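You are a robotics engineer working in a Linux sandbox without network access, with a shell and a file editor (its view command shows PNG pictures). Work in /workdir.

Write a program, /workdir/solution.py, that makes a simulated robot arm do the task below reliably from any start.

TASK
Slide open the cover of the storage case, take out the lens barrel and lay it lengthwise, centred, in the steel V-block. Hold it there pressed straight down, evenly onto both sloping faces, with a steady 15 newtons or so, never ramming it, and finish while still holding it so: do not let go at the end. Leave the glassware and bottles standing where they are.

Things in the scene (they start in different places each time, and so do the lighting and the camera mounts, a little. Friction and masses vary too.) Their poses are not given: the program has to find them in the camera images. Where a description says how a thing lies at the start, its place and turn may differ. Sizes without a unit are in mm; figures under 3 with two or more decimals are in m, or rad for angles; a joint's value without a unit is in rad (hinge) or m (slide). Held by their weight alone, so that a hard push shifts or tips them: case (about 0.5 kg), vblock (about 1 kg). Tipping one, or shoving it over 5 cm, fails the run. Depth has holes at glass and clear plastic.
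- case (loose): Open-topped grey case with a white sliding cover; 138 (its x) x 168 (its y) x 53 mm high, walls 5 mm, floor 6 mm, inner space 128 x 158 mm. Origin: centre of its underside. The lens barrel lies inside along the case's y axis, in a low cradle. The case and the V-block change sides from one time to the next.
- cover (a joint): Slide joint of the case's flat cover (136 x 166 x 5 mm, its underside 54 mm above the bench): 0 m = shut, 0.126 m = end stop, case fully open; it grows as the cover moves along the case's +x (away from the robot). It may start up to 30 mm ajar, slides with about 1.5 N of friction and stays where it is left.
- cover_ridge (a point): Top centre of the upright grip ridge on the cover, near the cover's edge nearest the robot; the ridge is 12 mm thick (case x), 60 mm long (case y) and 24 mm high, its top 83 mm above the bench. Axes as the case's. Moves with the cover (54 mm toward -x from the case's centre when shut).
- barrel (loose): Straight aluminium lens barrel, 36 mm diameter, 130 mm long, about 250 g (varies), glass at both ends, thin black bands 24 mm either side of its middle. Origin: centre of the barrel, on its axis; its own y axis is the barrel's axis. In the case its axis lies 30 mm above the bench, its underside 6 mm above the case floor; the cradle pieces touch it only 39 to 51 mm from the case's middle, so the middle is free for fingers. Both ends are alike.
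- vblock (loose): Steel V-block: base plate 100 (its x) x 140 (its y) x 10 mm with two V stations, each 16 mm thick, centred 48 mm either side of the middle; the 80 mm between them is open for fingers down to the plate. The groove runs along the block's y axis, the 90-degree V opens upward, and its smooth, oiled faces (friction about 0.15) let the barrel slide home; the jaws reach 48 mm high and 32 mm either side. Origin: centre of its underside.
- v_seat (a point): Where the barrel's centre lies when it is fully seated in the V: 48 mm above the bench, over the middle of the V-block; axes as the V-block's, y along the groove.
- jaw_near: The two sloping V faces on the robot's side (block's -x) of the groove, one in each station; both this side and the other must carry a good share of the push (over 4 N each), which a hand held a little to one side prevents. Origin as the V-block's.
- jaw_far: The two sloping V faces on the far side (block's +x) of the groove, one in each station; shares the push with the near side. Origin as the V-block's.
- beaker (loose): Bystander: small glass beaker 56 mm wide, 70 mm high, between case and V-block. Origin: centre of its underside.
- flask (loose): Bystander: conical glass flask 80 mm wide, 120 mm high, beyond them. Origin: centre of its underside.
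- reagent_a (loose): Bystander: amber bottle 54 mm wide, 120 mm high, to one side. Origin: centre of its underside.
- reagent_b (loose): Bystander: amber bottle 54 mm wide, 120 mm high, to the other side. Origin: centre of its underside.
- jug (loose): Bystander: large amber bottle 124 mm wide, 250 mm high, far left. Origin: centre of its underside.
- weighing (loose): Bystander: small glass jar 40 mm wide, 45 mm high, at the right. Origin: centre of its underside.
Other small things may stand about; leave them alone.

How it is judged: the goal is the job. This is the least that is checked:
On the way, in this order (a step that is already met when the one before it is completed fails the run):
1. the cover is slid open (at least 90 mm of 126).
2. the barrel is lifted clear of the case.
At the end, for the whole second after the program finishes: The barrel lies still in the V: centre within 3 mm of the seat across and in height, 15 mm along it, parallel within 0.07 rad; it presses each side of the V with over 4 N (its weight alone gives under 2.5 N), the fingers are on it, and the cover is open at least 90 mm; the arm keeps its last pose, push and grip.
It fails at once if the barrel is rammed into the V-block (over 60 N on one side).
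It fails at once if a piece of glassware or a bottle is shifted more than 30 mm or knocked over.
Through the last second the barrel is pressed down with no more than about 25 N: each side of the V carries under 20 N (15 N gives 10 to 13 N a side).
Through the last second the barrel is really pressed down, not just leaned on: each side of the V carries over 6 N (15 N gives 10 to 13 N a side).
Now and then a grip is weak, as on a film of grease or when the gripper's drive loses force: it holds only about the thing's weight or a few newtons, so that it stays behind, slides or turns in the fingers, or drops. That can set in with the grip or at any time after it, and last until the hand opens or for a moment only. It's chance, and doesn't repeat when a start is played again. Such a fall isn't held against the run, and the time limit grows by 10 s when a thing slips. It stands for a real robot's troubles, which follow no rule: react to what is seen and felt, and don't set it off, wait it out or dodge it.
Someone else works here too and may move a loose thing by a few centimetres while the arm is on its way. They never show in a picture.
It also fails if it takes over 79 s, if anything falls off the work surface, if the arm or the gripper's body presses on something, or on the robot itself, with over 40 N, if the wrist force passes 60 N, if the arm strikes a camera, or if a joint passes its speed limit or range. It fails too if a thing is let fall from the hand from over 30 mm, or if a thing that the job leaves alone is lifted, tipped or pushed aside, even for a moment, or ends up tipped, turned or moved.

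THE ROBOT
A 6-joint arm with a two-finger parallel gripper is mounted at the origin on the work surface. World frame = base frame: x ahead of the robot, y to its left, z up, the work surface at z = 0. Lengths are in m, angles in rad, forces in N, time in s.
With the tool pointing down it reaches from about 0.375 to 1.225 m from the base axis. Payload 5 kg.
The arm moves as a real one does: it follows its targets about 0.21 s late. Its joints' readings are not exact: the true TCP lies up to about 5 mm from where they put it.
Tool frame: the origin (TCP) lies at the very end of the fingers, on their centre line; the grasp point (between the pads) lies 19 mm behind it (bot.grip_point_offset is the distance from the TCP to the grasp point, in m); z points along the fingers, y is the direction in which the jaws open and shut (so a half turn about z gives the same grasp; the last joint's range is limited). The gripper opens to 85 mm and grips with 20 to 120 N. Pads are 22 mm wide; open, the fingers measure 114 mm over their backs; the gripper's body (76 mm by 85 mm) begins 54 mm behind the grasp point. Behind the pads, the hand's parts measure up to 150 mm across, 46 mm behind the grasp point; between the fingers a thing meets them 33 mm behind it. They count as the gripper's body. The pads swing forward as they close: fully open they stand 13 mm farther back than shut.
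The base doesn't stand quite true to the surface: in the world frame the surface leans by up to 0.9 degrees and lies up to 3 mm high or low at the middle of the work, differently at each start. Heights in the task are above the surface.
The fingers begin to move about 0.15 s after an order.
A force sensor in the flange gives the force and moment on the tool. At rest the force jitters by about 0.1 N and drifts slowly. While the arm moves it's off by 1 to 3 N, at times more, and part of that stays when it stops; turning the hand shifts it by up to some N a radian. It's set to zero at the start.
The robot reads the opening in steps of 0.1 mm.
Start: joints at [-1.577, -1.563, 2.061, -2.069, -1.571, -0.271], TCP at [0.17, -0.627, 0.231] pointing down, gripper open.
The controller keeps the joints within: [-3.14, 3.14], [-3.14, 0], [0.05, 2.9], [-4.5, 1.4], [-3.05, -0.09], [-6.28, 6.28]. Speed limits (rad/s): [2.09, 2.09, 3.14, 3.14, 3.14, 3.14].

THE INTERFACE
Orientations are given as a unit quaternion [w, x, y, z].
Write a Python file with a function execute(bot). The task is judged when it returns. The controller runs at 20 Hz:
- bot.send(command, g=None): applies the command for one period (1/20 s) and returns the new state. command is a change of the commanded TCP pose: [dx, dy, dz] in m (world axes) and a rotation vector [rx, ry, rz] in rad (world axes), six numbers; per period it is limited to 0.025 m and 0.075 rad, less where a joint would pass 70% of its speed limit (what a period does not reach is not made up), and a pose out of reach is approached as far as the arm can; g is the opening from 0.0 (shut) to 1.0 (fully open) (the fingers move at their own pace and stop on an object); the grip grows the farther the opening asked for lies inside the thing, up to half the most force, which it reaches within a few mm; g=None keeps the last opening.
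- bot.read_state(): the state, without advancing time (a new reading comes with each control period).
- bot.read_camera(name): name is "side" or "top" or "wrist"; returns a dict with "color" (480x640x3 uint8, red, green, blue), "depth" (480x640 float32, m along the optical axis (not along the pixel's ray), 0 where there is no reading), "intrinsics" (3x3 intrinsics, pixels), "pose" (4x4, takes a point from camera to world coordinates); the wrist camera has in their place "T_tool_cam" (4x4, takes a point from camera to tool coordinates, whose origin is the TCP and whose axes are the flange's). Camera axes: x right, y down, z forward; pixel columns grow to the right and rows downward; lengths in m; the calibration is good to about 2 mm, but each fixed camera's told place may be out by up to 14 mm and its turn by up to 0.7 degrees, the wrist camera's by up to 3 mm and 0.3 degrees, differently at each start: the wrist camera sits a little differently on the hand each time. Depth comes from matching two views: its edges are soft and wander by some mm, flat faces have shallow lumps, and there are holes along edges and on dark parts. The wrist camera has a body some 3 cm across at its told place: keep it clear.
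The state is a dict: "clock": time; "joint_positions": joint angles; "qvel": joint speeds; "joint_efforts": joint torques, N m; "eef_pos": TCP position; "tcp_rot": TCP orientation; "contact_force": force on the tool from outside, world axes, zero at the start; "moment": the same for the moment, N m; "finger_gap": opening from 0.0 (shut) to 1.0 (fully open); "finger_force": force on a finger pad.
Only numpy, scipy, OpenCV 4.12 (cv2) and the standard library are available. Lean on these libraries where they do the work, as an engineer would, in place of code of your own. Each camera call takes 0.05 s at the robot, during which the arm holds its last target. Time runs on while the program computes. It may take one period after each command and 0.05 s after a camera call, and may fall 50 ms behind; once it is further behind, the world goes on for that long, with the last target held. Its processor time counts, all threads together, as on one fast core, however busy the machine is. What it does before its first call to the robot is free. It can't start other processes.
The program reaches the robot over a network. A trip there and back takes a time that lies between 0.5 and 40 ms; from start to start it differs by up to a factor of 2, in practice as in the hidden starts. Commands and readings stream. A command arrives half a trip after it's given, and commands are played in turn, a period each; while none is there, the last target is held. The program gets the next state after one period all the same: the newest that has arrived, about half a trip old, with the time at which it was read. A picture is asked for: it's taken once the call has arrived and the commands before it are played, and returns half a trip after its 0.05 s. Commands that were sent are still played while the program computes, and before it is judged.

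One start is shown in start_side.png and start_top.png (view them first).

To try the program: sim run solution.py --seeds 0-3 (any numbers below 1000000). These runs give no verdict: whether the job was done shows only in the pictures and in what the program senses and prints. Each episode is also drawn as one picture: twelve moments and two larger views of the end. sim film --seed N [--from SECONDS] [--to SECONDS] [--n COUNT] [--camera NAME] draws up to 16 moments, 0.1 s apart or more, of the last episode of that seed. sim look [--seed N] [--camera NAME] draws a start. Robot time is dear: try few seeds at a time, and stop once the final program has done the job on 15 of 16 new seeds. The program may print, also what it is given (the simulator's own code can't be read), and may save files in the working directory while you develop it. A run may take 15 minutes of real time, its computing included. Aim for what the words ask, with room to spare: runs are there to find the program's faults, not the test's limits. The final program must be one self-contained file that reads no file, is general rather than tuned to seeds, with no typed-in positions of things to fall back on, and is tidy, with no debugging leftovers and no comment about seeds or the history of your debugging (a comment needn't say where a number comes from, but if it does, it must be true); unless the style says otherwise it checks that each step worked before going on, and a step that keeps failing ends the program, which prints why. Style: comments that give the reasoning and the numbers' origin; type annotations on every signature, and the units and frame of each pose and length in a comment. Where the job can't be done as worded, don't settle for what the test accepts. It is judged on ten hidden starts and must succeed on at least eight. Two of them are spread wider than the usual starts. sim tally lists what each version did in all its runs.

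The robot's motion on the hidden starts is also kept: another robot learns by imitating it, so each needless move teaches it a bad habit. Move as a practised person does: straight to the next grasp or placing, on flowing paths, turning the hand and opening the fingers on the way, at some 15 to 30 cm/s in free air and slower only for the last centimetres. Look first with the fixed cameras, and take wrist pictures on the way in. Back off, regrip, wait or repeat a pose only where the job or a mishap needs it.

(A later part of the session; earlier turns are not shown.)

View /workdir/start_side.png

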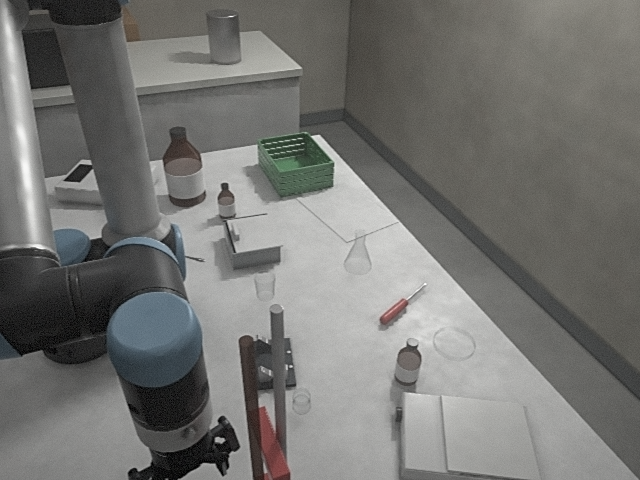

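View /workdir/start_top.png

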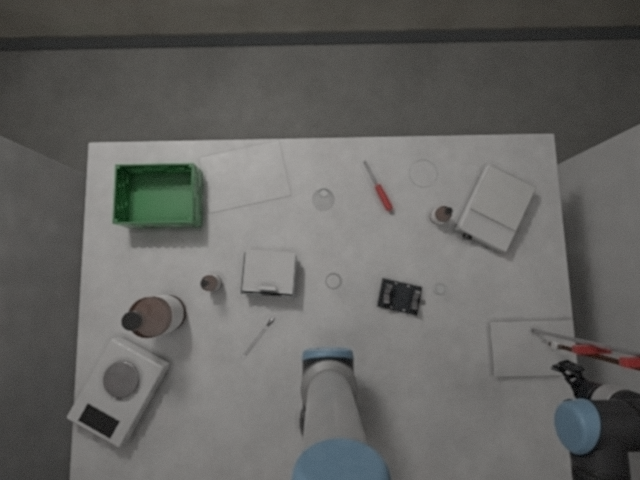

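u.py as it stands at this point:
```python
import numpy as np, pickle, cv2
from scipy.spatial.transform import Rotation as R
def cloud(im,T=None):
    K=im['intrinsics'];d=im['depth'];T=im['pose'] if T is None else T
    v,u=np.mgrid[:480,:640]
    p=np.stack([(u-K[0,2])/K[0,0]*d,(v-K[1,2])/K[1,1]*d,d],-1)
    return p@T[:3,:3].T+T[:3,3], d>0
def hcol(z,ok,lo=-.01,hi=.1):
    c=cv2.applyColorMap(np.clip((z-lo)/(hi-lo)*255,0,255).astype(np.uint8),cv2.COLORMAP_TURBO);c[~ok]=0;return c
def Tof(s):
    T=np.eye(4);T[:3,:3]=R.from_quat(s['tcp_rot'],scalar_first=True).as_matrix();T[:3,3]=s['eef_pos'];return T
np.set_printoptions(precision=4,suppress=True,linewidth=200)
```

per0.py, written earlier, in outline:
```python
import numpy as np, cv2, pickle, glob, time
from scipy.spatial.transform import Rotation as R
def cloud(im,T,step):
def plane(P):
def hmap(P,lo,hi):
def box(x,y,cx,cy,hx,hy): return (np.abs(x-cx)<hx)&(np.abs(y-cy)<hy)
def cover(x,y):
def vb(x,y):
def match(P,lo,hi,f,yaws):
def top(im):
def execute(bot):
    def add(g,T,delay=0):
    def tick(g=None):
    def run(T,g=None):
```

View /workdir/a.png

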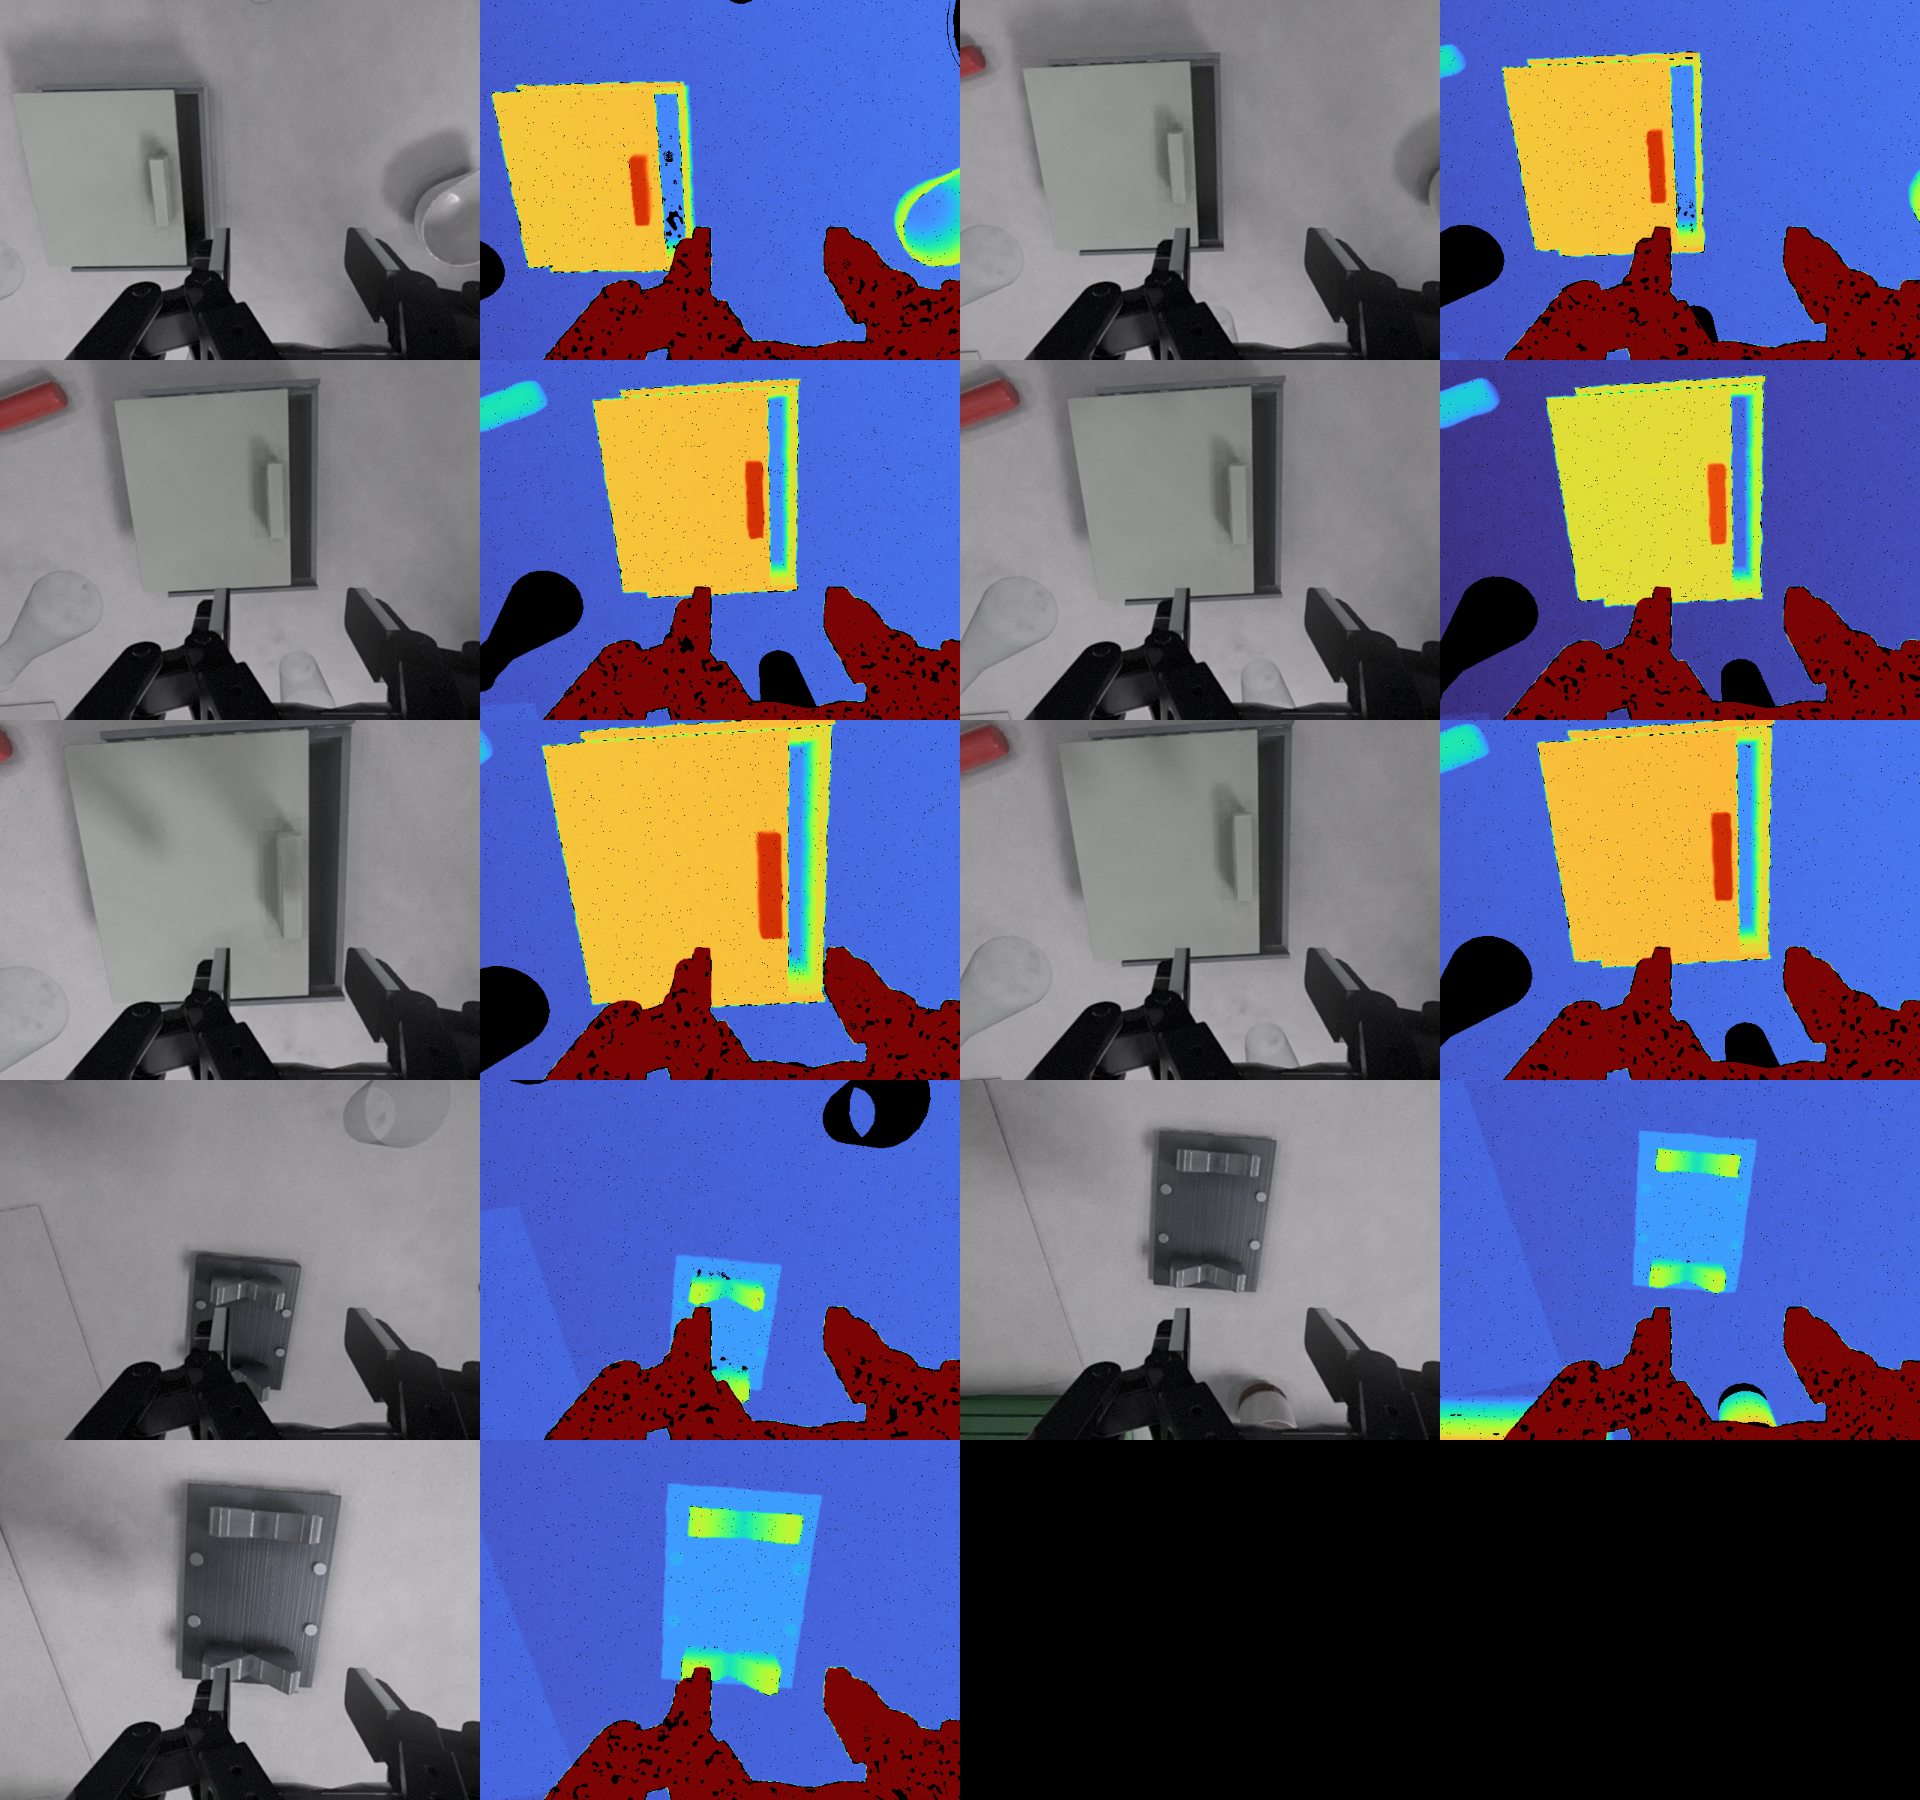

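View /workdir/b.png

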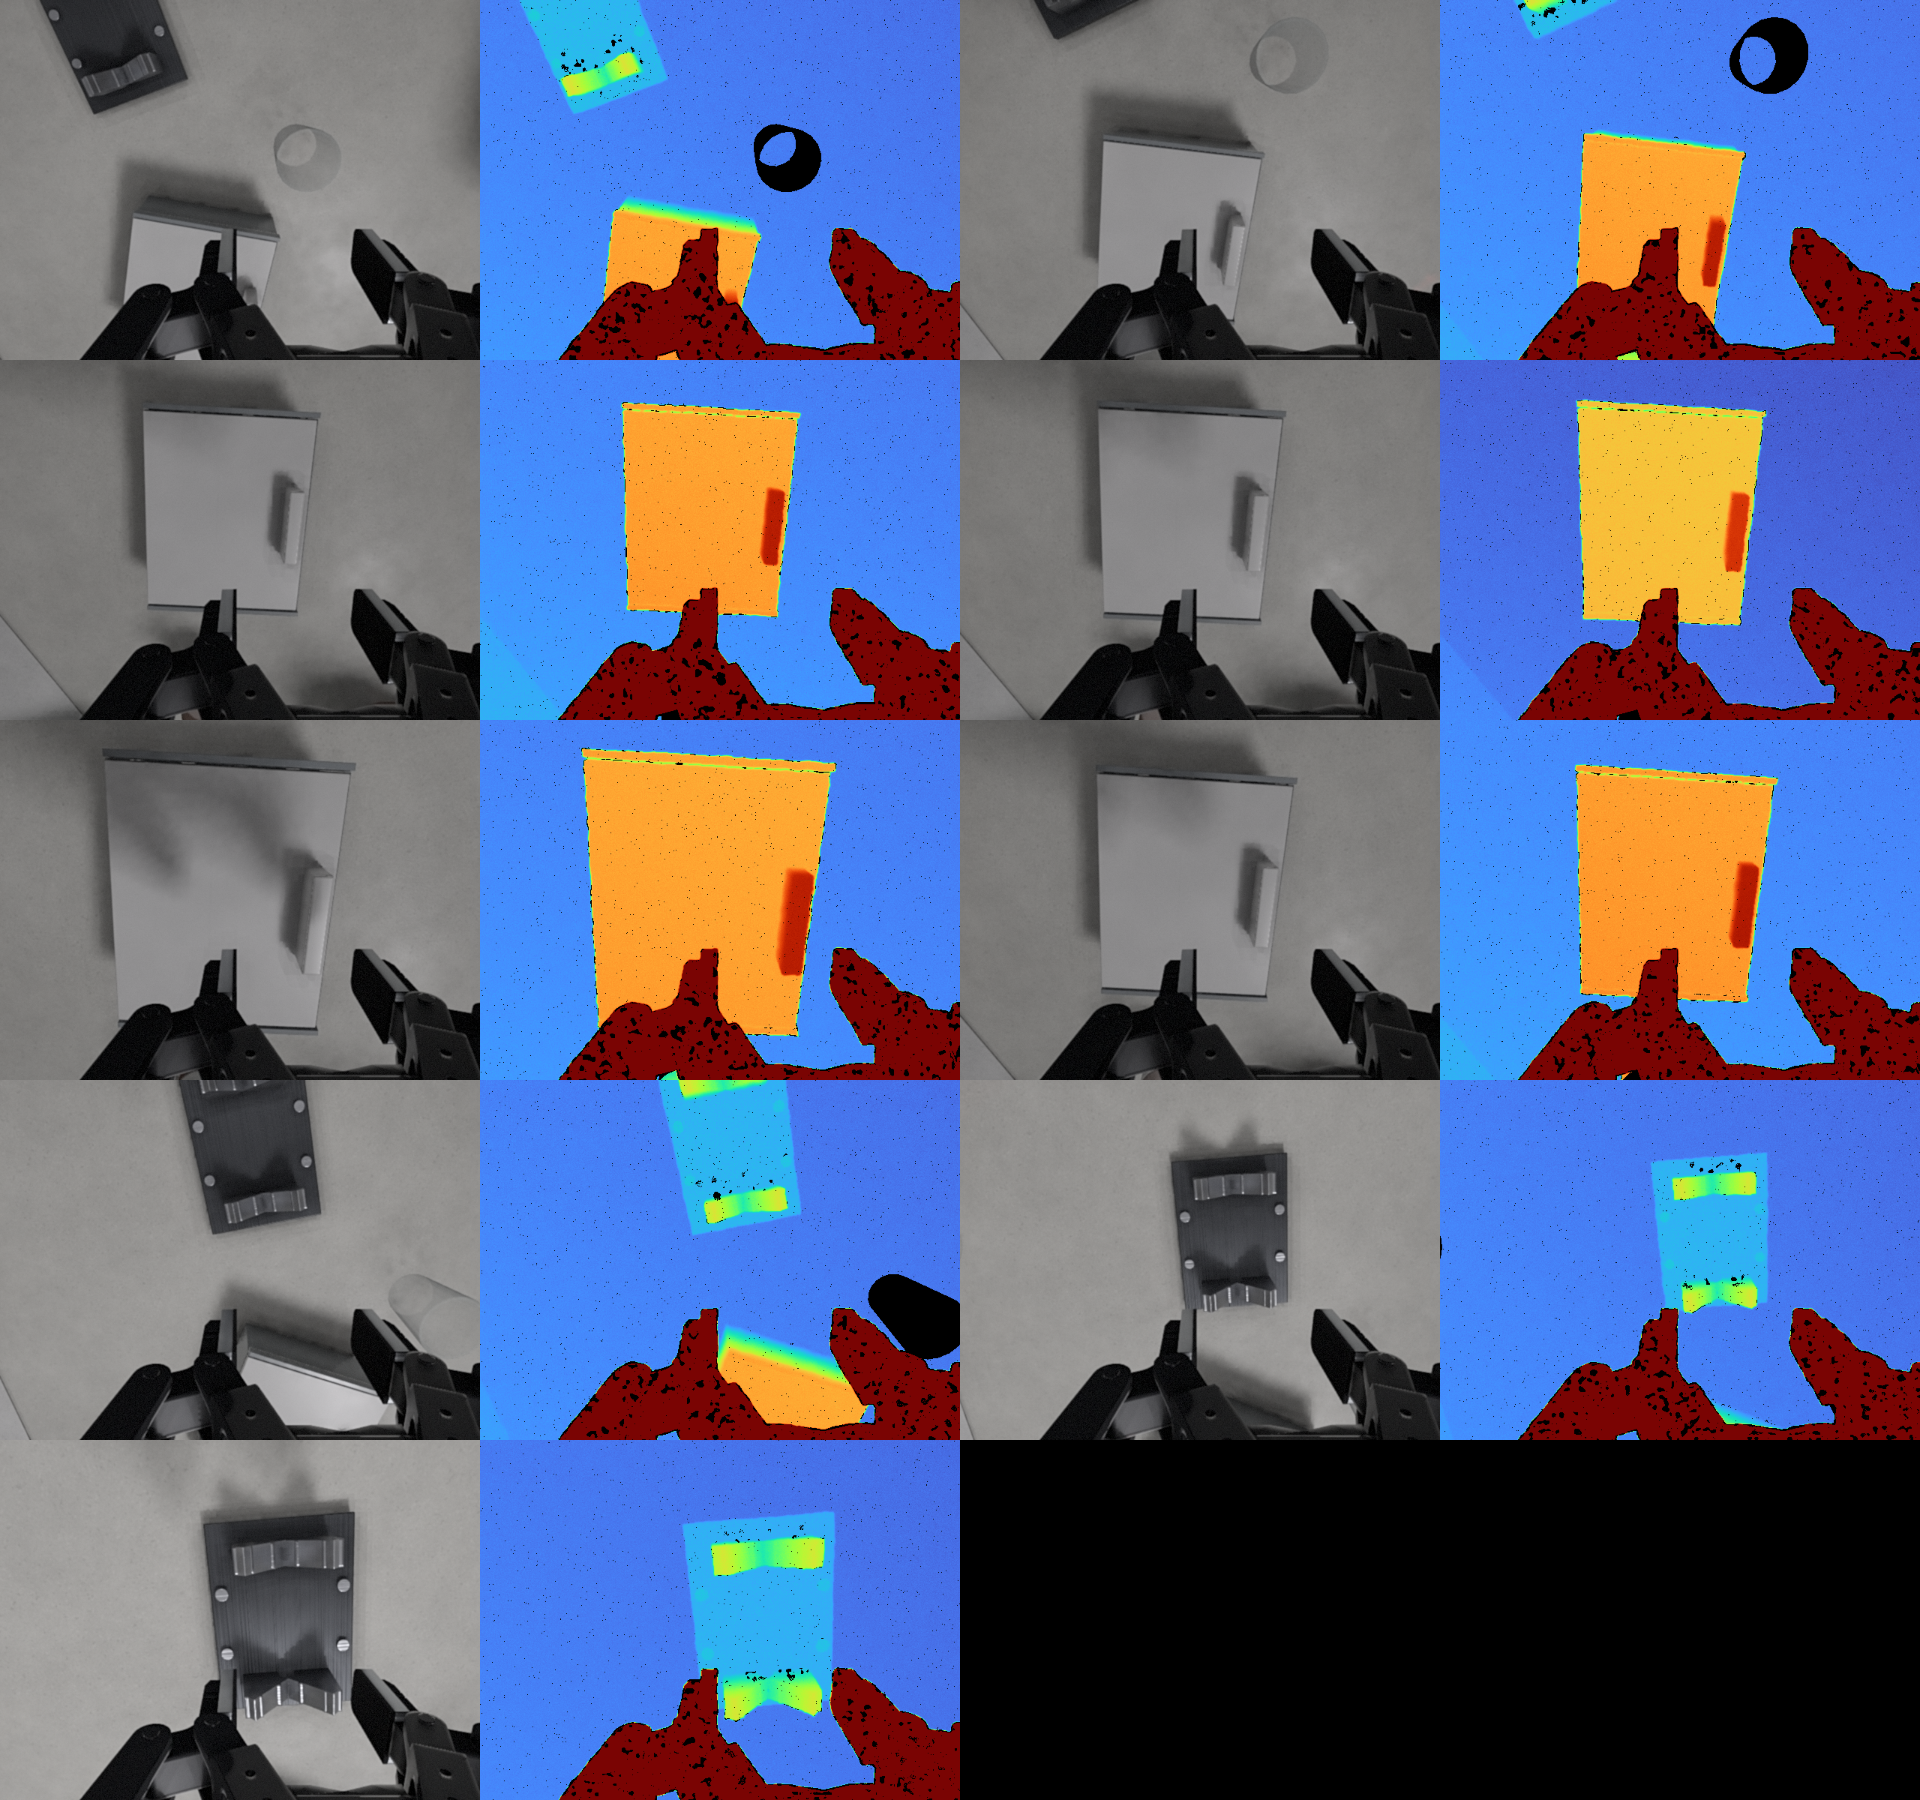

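```bash
cd /workdir; sim film --seed 0 --from 2.2 --to 4.4 --n 4 --camera side; python3 - <<'E'
from u import *
from per0 import plane
import per0
for k in (0,1):
    o=pickle.load(open(f'd/h{k}.pkl','rb'))
    for tag,im,a,b,n in o['pics']:
        if tag=='t':continue
        out=[]
        for s in (a,b):
            P=per0.cloud(im,Tof(s)@im['T_tool_cam'],2);c=plane(P);out.append(c@[*b['eef_pos'][:2],1])
        P=per0.cloud(im,im['T_tool_cam'],1);w=b['finger_gap']*.085
        m=(np.abs(P[:,1]-w/2)<.007)&(np.abs(P[:,0])<.006)&(P[:,2]>-.035)&(P[:,2]<-.012)
        print(tag,np.array(out),c[:2],round(b['clock']-a['clock'],3),m.sum(),(np.median(P[m,1])-w/2).round(4))
for f in [f'p{i}' for i in range(6)]+['h0','h1']:
    o=pickle.load(open(f'd/{f}.pkl','rb'));im=o.get('wrist') or o['w0']
    P=per0.cloud(im,im['T_tool_cam'],1)
    m=(np.abs(P[:,1]-.0425)<.007)&(np.abs(P[:,0])<.006)&(P[:,2]>-.045)&(P[:,2]<-.02)
    l=(np.abs(P[:,1]+.0425)<.007)&(np.abs(P[:,0])<.006)&(P[:,2]>-.045)&(P[:,2]<-.02)
    q=(P[:,2]>-.045)&(P[:,2]<-.0)&(np.abs(P[:,0])<.02)
    print(f,m.sum(),np.median(P[m,1])-.0425,l.sum(),np.median(P[l,1])+.0425,[np.percentile(P[q&(P[:,1]*s>.03)&(P[:,1]*s<.06)],[2,98],axis=0).T.ravel() for s in(1,-1)])
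E
```

```text
picture: /workdir/pics/part_0_0.png
m [0.0044 0.0036] [-0.0096 -0.0025] 0.067 1033 -0.0024
m [0.0037 0.0032] [-0.0089 -0.0024] 0.067 1073 -0.0024
c20 [0.0032 0.0032] [-0.0081 -0.0021] 0.067 1097 -0.0023
m [ 0.0047 -0.0026] [-0.0086 -0.0022] 0.067 1120 -0.0024
c12 [0.0032 0.0031] [-0.0084 -0.0022] 0.067 1099 -0.0024
m [0.0026 0.0041] [-0.0086 -0.0024] 0.067 1092 -0.0023
m [0.0028 0.0028] [-0.0048  0.0036] 0.067 1089 -0.0024
v17 [0.0028 0.0028] [-0.0028  0.003 ] 0.067 1102 -0.0024
v10 [0.0027 0.0027] [-0.0041  0.0045] 0.067 1105 -0.0024
m [0.0085 0.0073] [0.0078 0.0073] 0.075 1011 0.0003
m [0.0088 0.008 ] [0.0089 0.0086] 0.075 1142 0.0004
c20 [0.0091 0.0091] [0.0096 0.0095] 0.083 1090 0.0004
m [0.0113 0.0032] [0.0092 0.0094] 0.075 1017 0.0004
c12 [0.0085 0.0085] [0.0088 0.0087] 0.075 1043 0.0004
m [0.008  0.0098] [0.0088 0.0089] 0.075 1050 0.0003
m [0.0069 0.0071] [0.0074 0.0084] 0.083 1075 0.0004
v17 [0.0064 0.0064] [0.0075 0.0073] 0.075 1075 0.0004
v10 [0.0059 0.0059] [0.0072 0.0074] 0.075 1049 0.0003
p0 1780 -0.00032997944279439945 428 -0.0006617940329639929 [array([-0.011 ,  0.0112,  0.0415,  0.0545, -0.0446, -0.0157]), array([-0.0092,  0.0115, -0.0564, -0.043 , -0.0447, -0.017 ])]
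p1 1723 0.0004703557167355446 432 0.000106206774047303 [array([-0.0123,  0.0098,  0.0423,  0.0551, -0.0446, -0.0159]), array([-0.011 ,  0.0097, -0.0554, -0.0421, -0.0446, -0.0166])]
p2 1724 -0.002238063328313576 519 -0.0028530631324491726 [array([-0.0123,  0.0097,  0.0396,  0.0533, -0.0446, -0.0148]), array([-0.0109,  0.0097, -0.0586, -0.0451, -0.0446, -0.0151])]
p3 1714 -0.00011241680272212895 461 -0.0003504331788669393 [array([-0.013 ,  0.0087,  0.0418,  0.055 , -0.0446, -0.0153]), array([-0.0114,  0.009 , -0.0563, -0.0426, -0.0445, -0.0156])]
p4 1709 0.0002448294667231829 383 -0.00019959319733097586 [array([-0.0096,  0.0128,  0.0421,  0.0554, -0.0445, -0.0137]), array([-0.007 ,  0.0132, -0.0557, -0.0425, -0.0444, -0.015 ])]
p5 1842 -0.0004169078909042334 448 -0.0007644189952257588 [array([-0.0106,  0.0118,  0.0414,  0.0542, -0.0446, -0.0127]), array([-0.0083,  0.0117, -0.0566, -0.043 , -0.0444, -0.0126])]
h0 1756 -0.0022812769431566557 552 -0.0028724084325661495 [array([-0.0123,  0.0098,  0.0396,  0.0529, -0.0446, -0.015 ]), array([-0.011 ,  0.0098, -0.0585, -0.0452, -0.0445, -0.0157])]
h1 1721 0.0004696548663137498 360 9.230622293832785e-05 [array([-0.0125,  0.0097,  0.0422,  0.0554, -0.0446, -0.0151]), array([-0.0107,  0.0097, -0.0554, -0.0422, -0.0446, -0.0163])]
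```

View /workdir/pics/part_0_0.png

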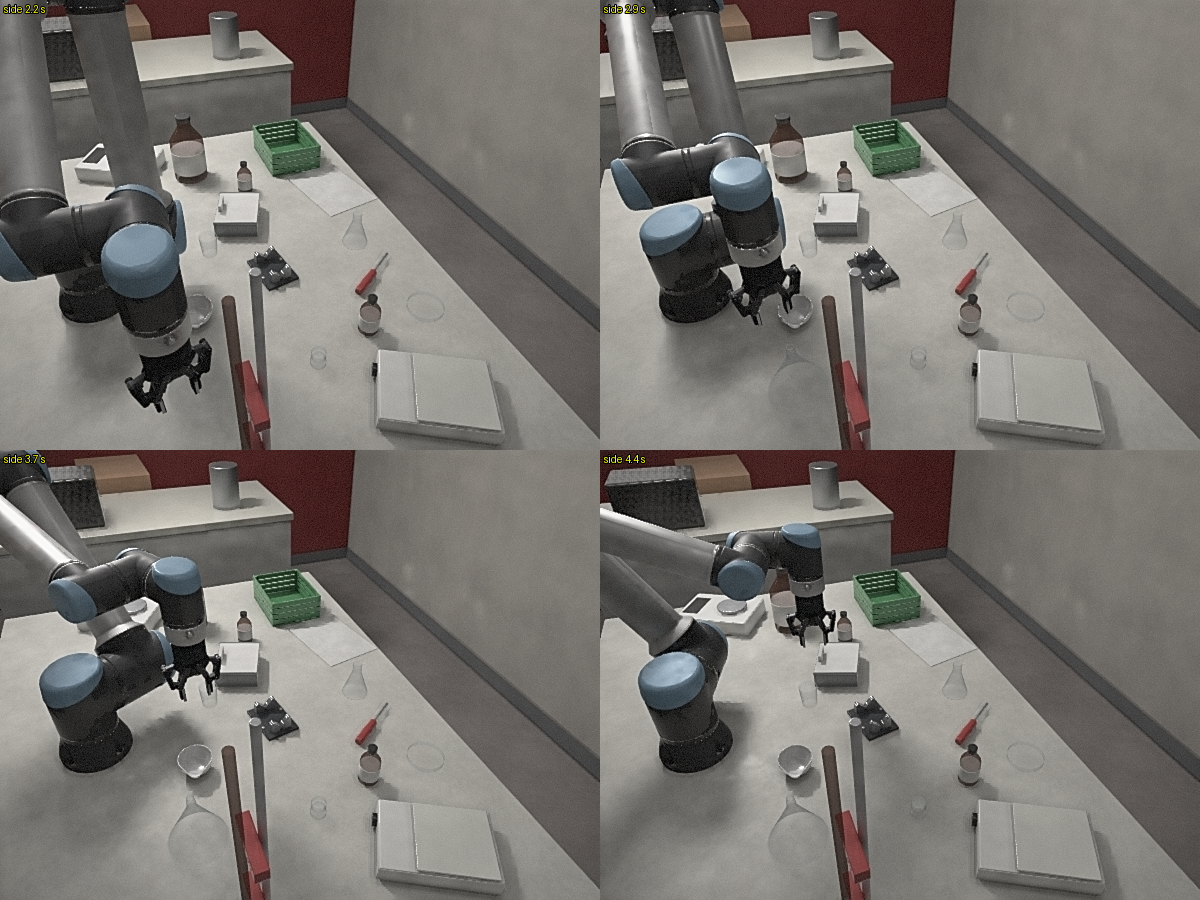

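```bash
cd /workdir; python3 - <<'E'
from u import *
import per0
o=pickle.load(open('d/h1.pkl','rb'))
tag,im,a,b,n=o['pics'][2]
P=per0.cloud(im,im['T_tool_cam'],1);P=P[P[:,2]<0]
img=np.zeros((700,1800,3),np.uint8)
for p in P: 
    r=int(-p[2]*6000)+20;c=int(p[1]*6000)+500
    if 0<=r<700 and 0<=c<1000: img[r,c]=255
    c=int(p[0]*6000)+1350
    if 0<=r<700 and 1000<=c<1800: img[r,c]=255
for k in range(0,12): cv2.line(img,(0,20+60*k),(1800,20+60*k),(0,90,0))
for k in range(-8,9): cv2.line(img,(500+60*k,0),(500+60*k,700),(0,90,200*(k==0)))
for k in range(-5,6): cv2.line(img,(1350+60*k,0),(1350+60*k,700),(0,90,200*(k==0)))
# V profile
tag,im,a,b,n=o['pics'][-1];P=per0.cloud(im,Tof(b)@im['T_tool_cam'],1);c=per0.plane(P);P[:,2]-=P[:,:2]@c[:2]+c[2]
Q=P[(P[:,2]>.02)&(P[:,2]<.06)];(cx,cy),(w,h),an=cv2.minAreaRect(Q[:,:2].astype(np.float32));print(cx,cy,w,h,an)
an=np.radians((an+45)%90-45);L=(P-[cx,cy,0])@R.from_euler('z',an).as_matrix()
i2=np.zeros((450,1800,3),np.uint8)
for p in L[(np.abs(L[:,0])<.06)&(np.abs(L[:,1])<.08)&(L[:,2]<.06)]:
    if p[1]<-.03: i2[int(400-p[2]*6000),int(400+p[0]*6000)]=255
    i2[int(400-p[2]*6000),int(1300+p[1]*6000)]=255
for k in range(0,7): cv2.line(i2,(0,400-60*k),(1800,400-60*k),(0,90,0))
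for k in range(-6,7): cv2.line(i2,(400+60*k,0),(400+60*k,700),(0,90,200*(k==0)))
for k in range(-8,9): cv2.line(i2,(1300+60*k,0),(1300+60*k,700),(0,90,200*(k==0)))
o=pickle.load(open('d/h0.pkl','rb'))
tag,im,a,b,n=o['pics'][5];P=per0.cloud(im,Tof(b)@im['T_tool_cam'],1);c=per0.plane(P);P[:,2]-=P[:,:2]@c[:2]+c[2]
Q=P[(P[:,2]>.078)&(P[:,2]<.09)&(np.abs(P[:,0]-.53)<.03)];Q=Q[np.linalg.norm(Q-np.median(Q,0),axis=1)<.034];(cx,cy),(w,h),an=cv2.minAreaRect(Q[:,:2].astype(np.float32));print(cx,cy,w,h,an)
an=np.radians((an+45)%90-45);L=(P-[cx,cy,0])@R.from_euler('z',an).as_matrix()
i3=np.zeros((450,1800,3),np.uint8)
for p in L[(np.abs(L[:,0]-.04)<.1)&(np.abs(L[:,1])<.1)&(L[:,2]<.09)]:
    if abs(p[1])<.02: i3[int(400-p[2]*4000),int(280+p[0]*4000)]=255
    if 0.02<p[0]<.04:i3[int(400-p[2]*4000),int(1350+p[1]*4000)]=255
for k in range(0,10): cv2.line(i3,(0,400-40*k),(1800,400-40*k),(0,90,0))
for k in range(-6,14): cv2.line(i3,(280+40*k,0),(280+40*k,700),(0,90,200*(k==0)))
for k in range(-10,11): cv2.line(i3,(1350+40*k,0),(1350+40*k,700),(0,90,200*(k==0)))
cv2.imwrite('a.png',np.vstack([img,i2,i3]))
E
```

View /workdir/a.png

```text
0.5116528868675232 0.011363700032234192 0.27148517966270447 0.22038151323795319 45.81805419921875
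0.5419220328330994 -0.18205206096172333 0.01289760135114193 0.061502259224653244 9.669124603271484
```

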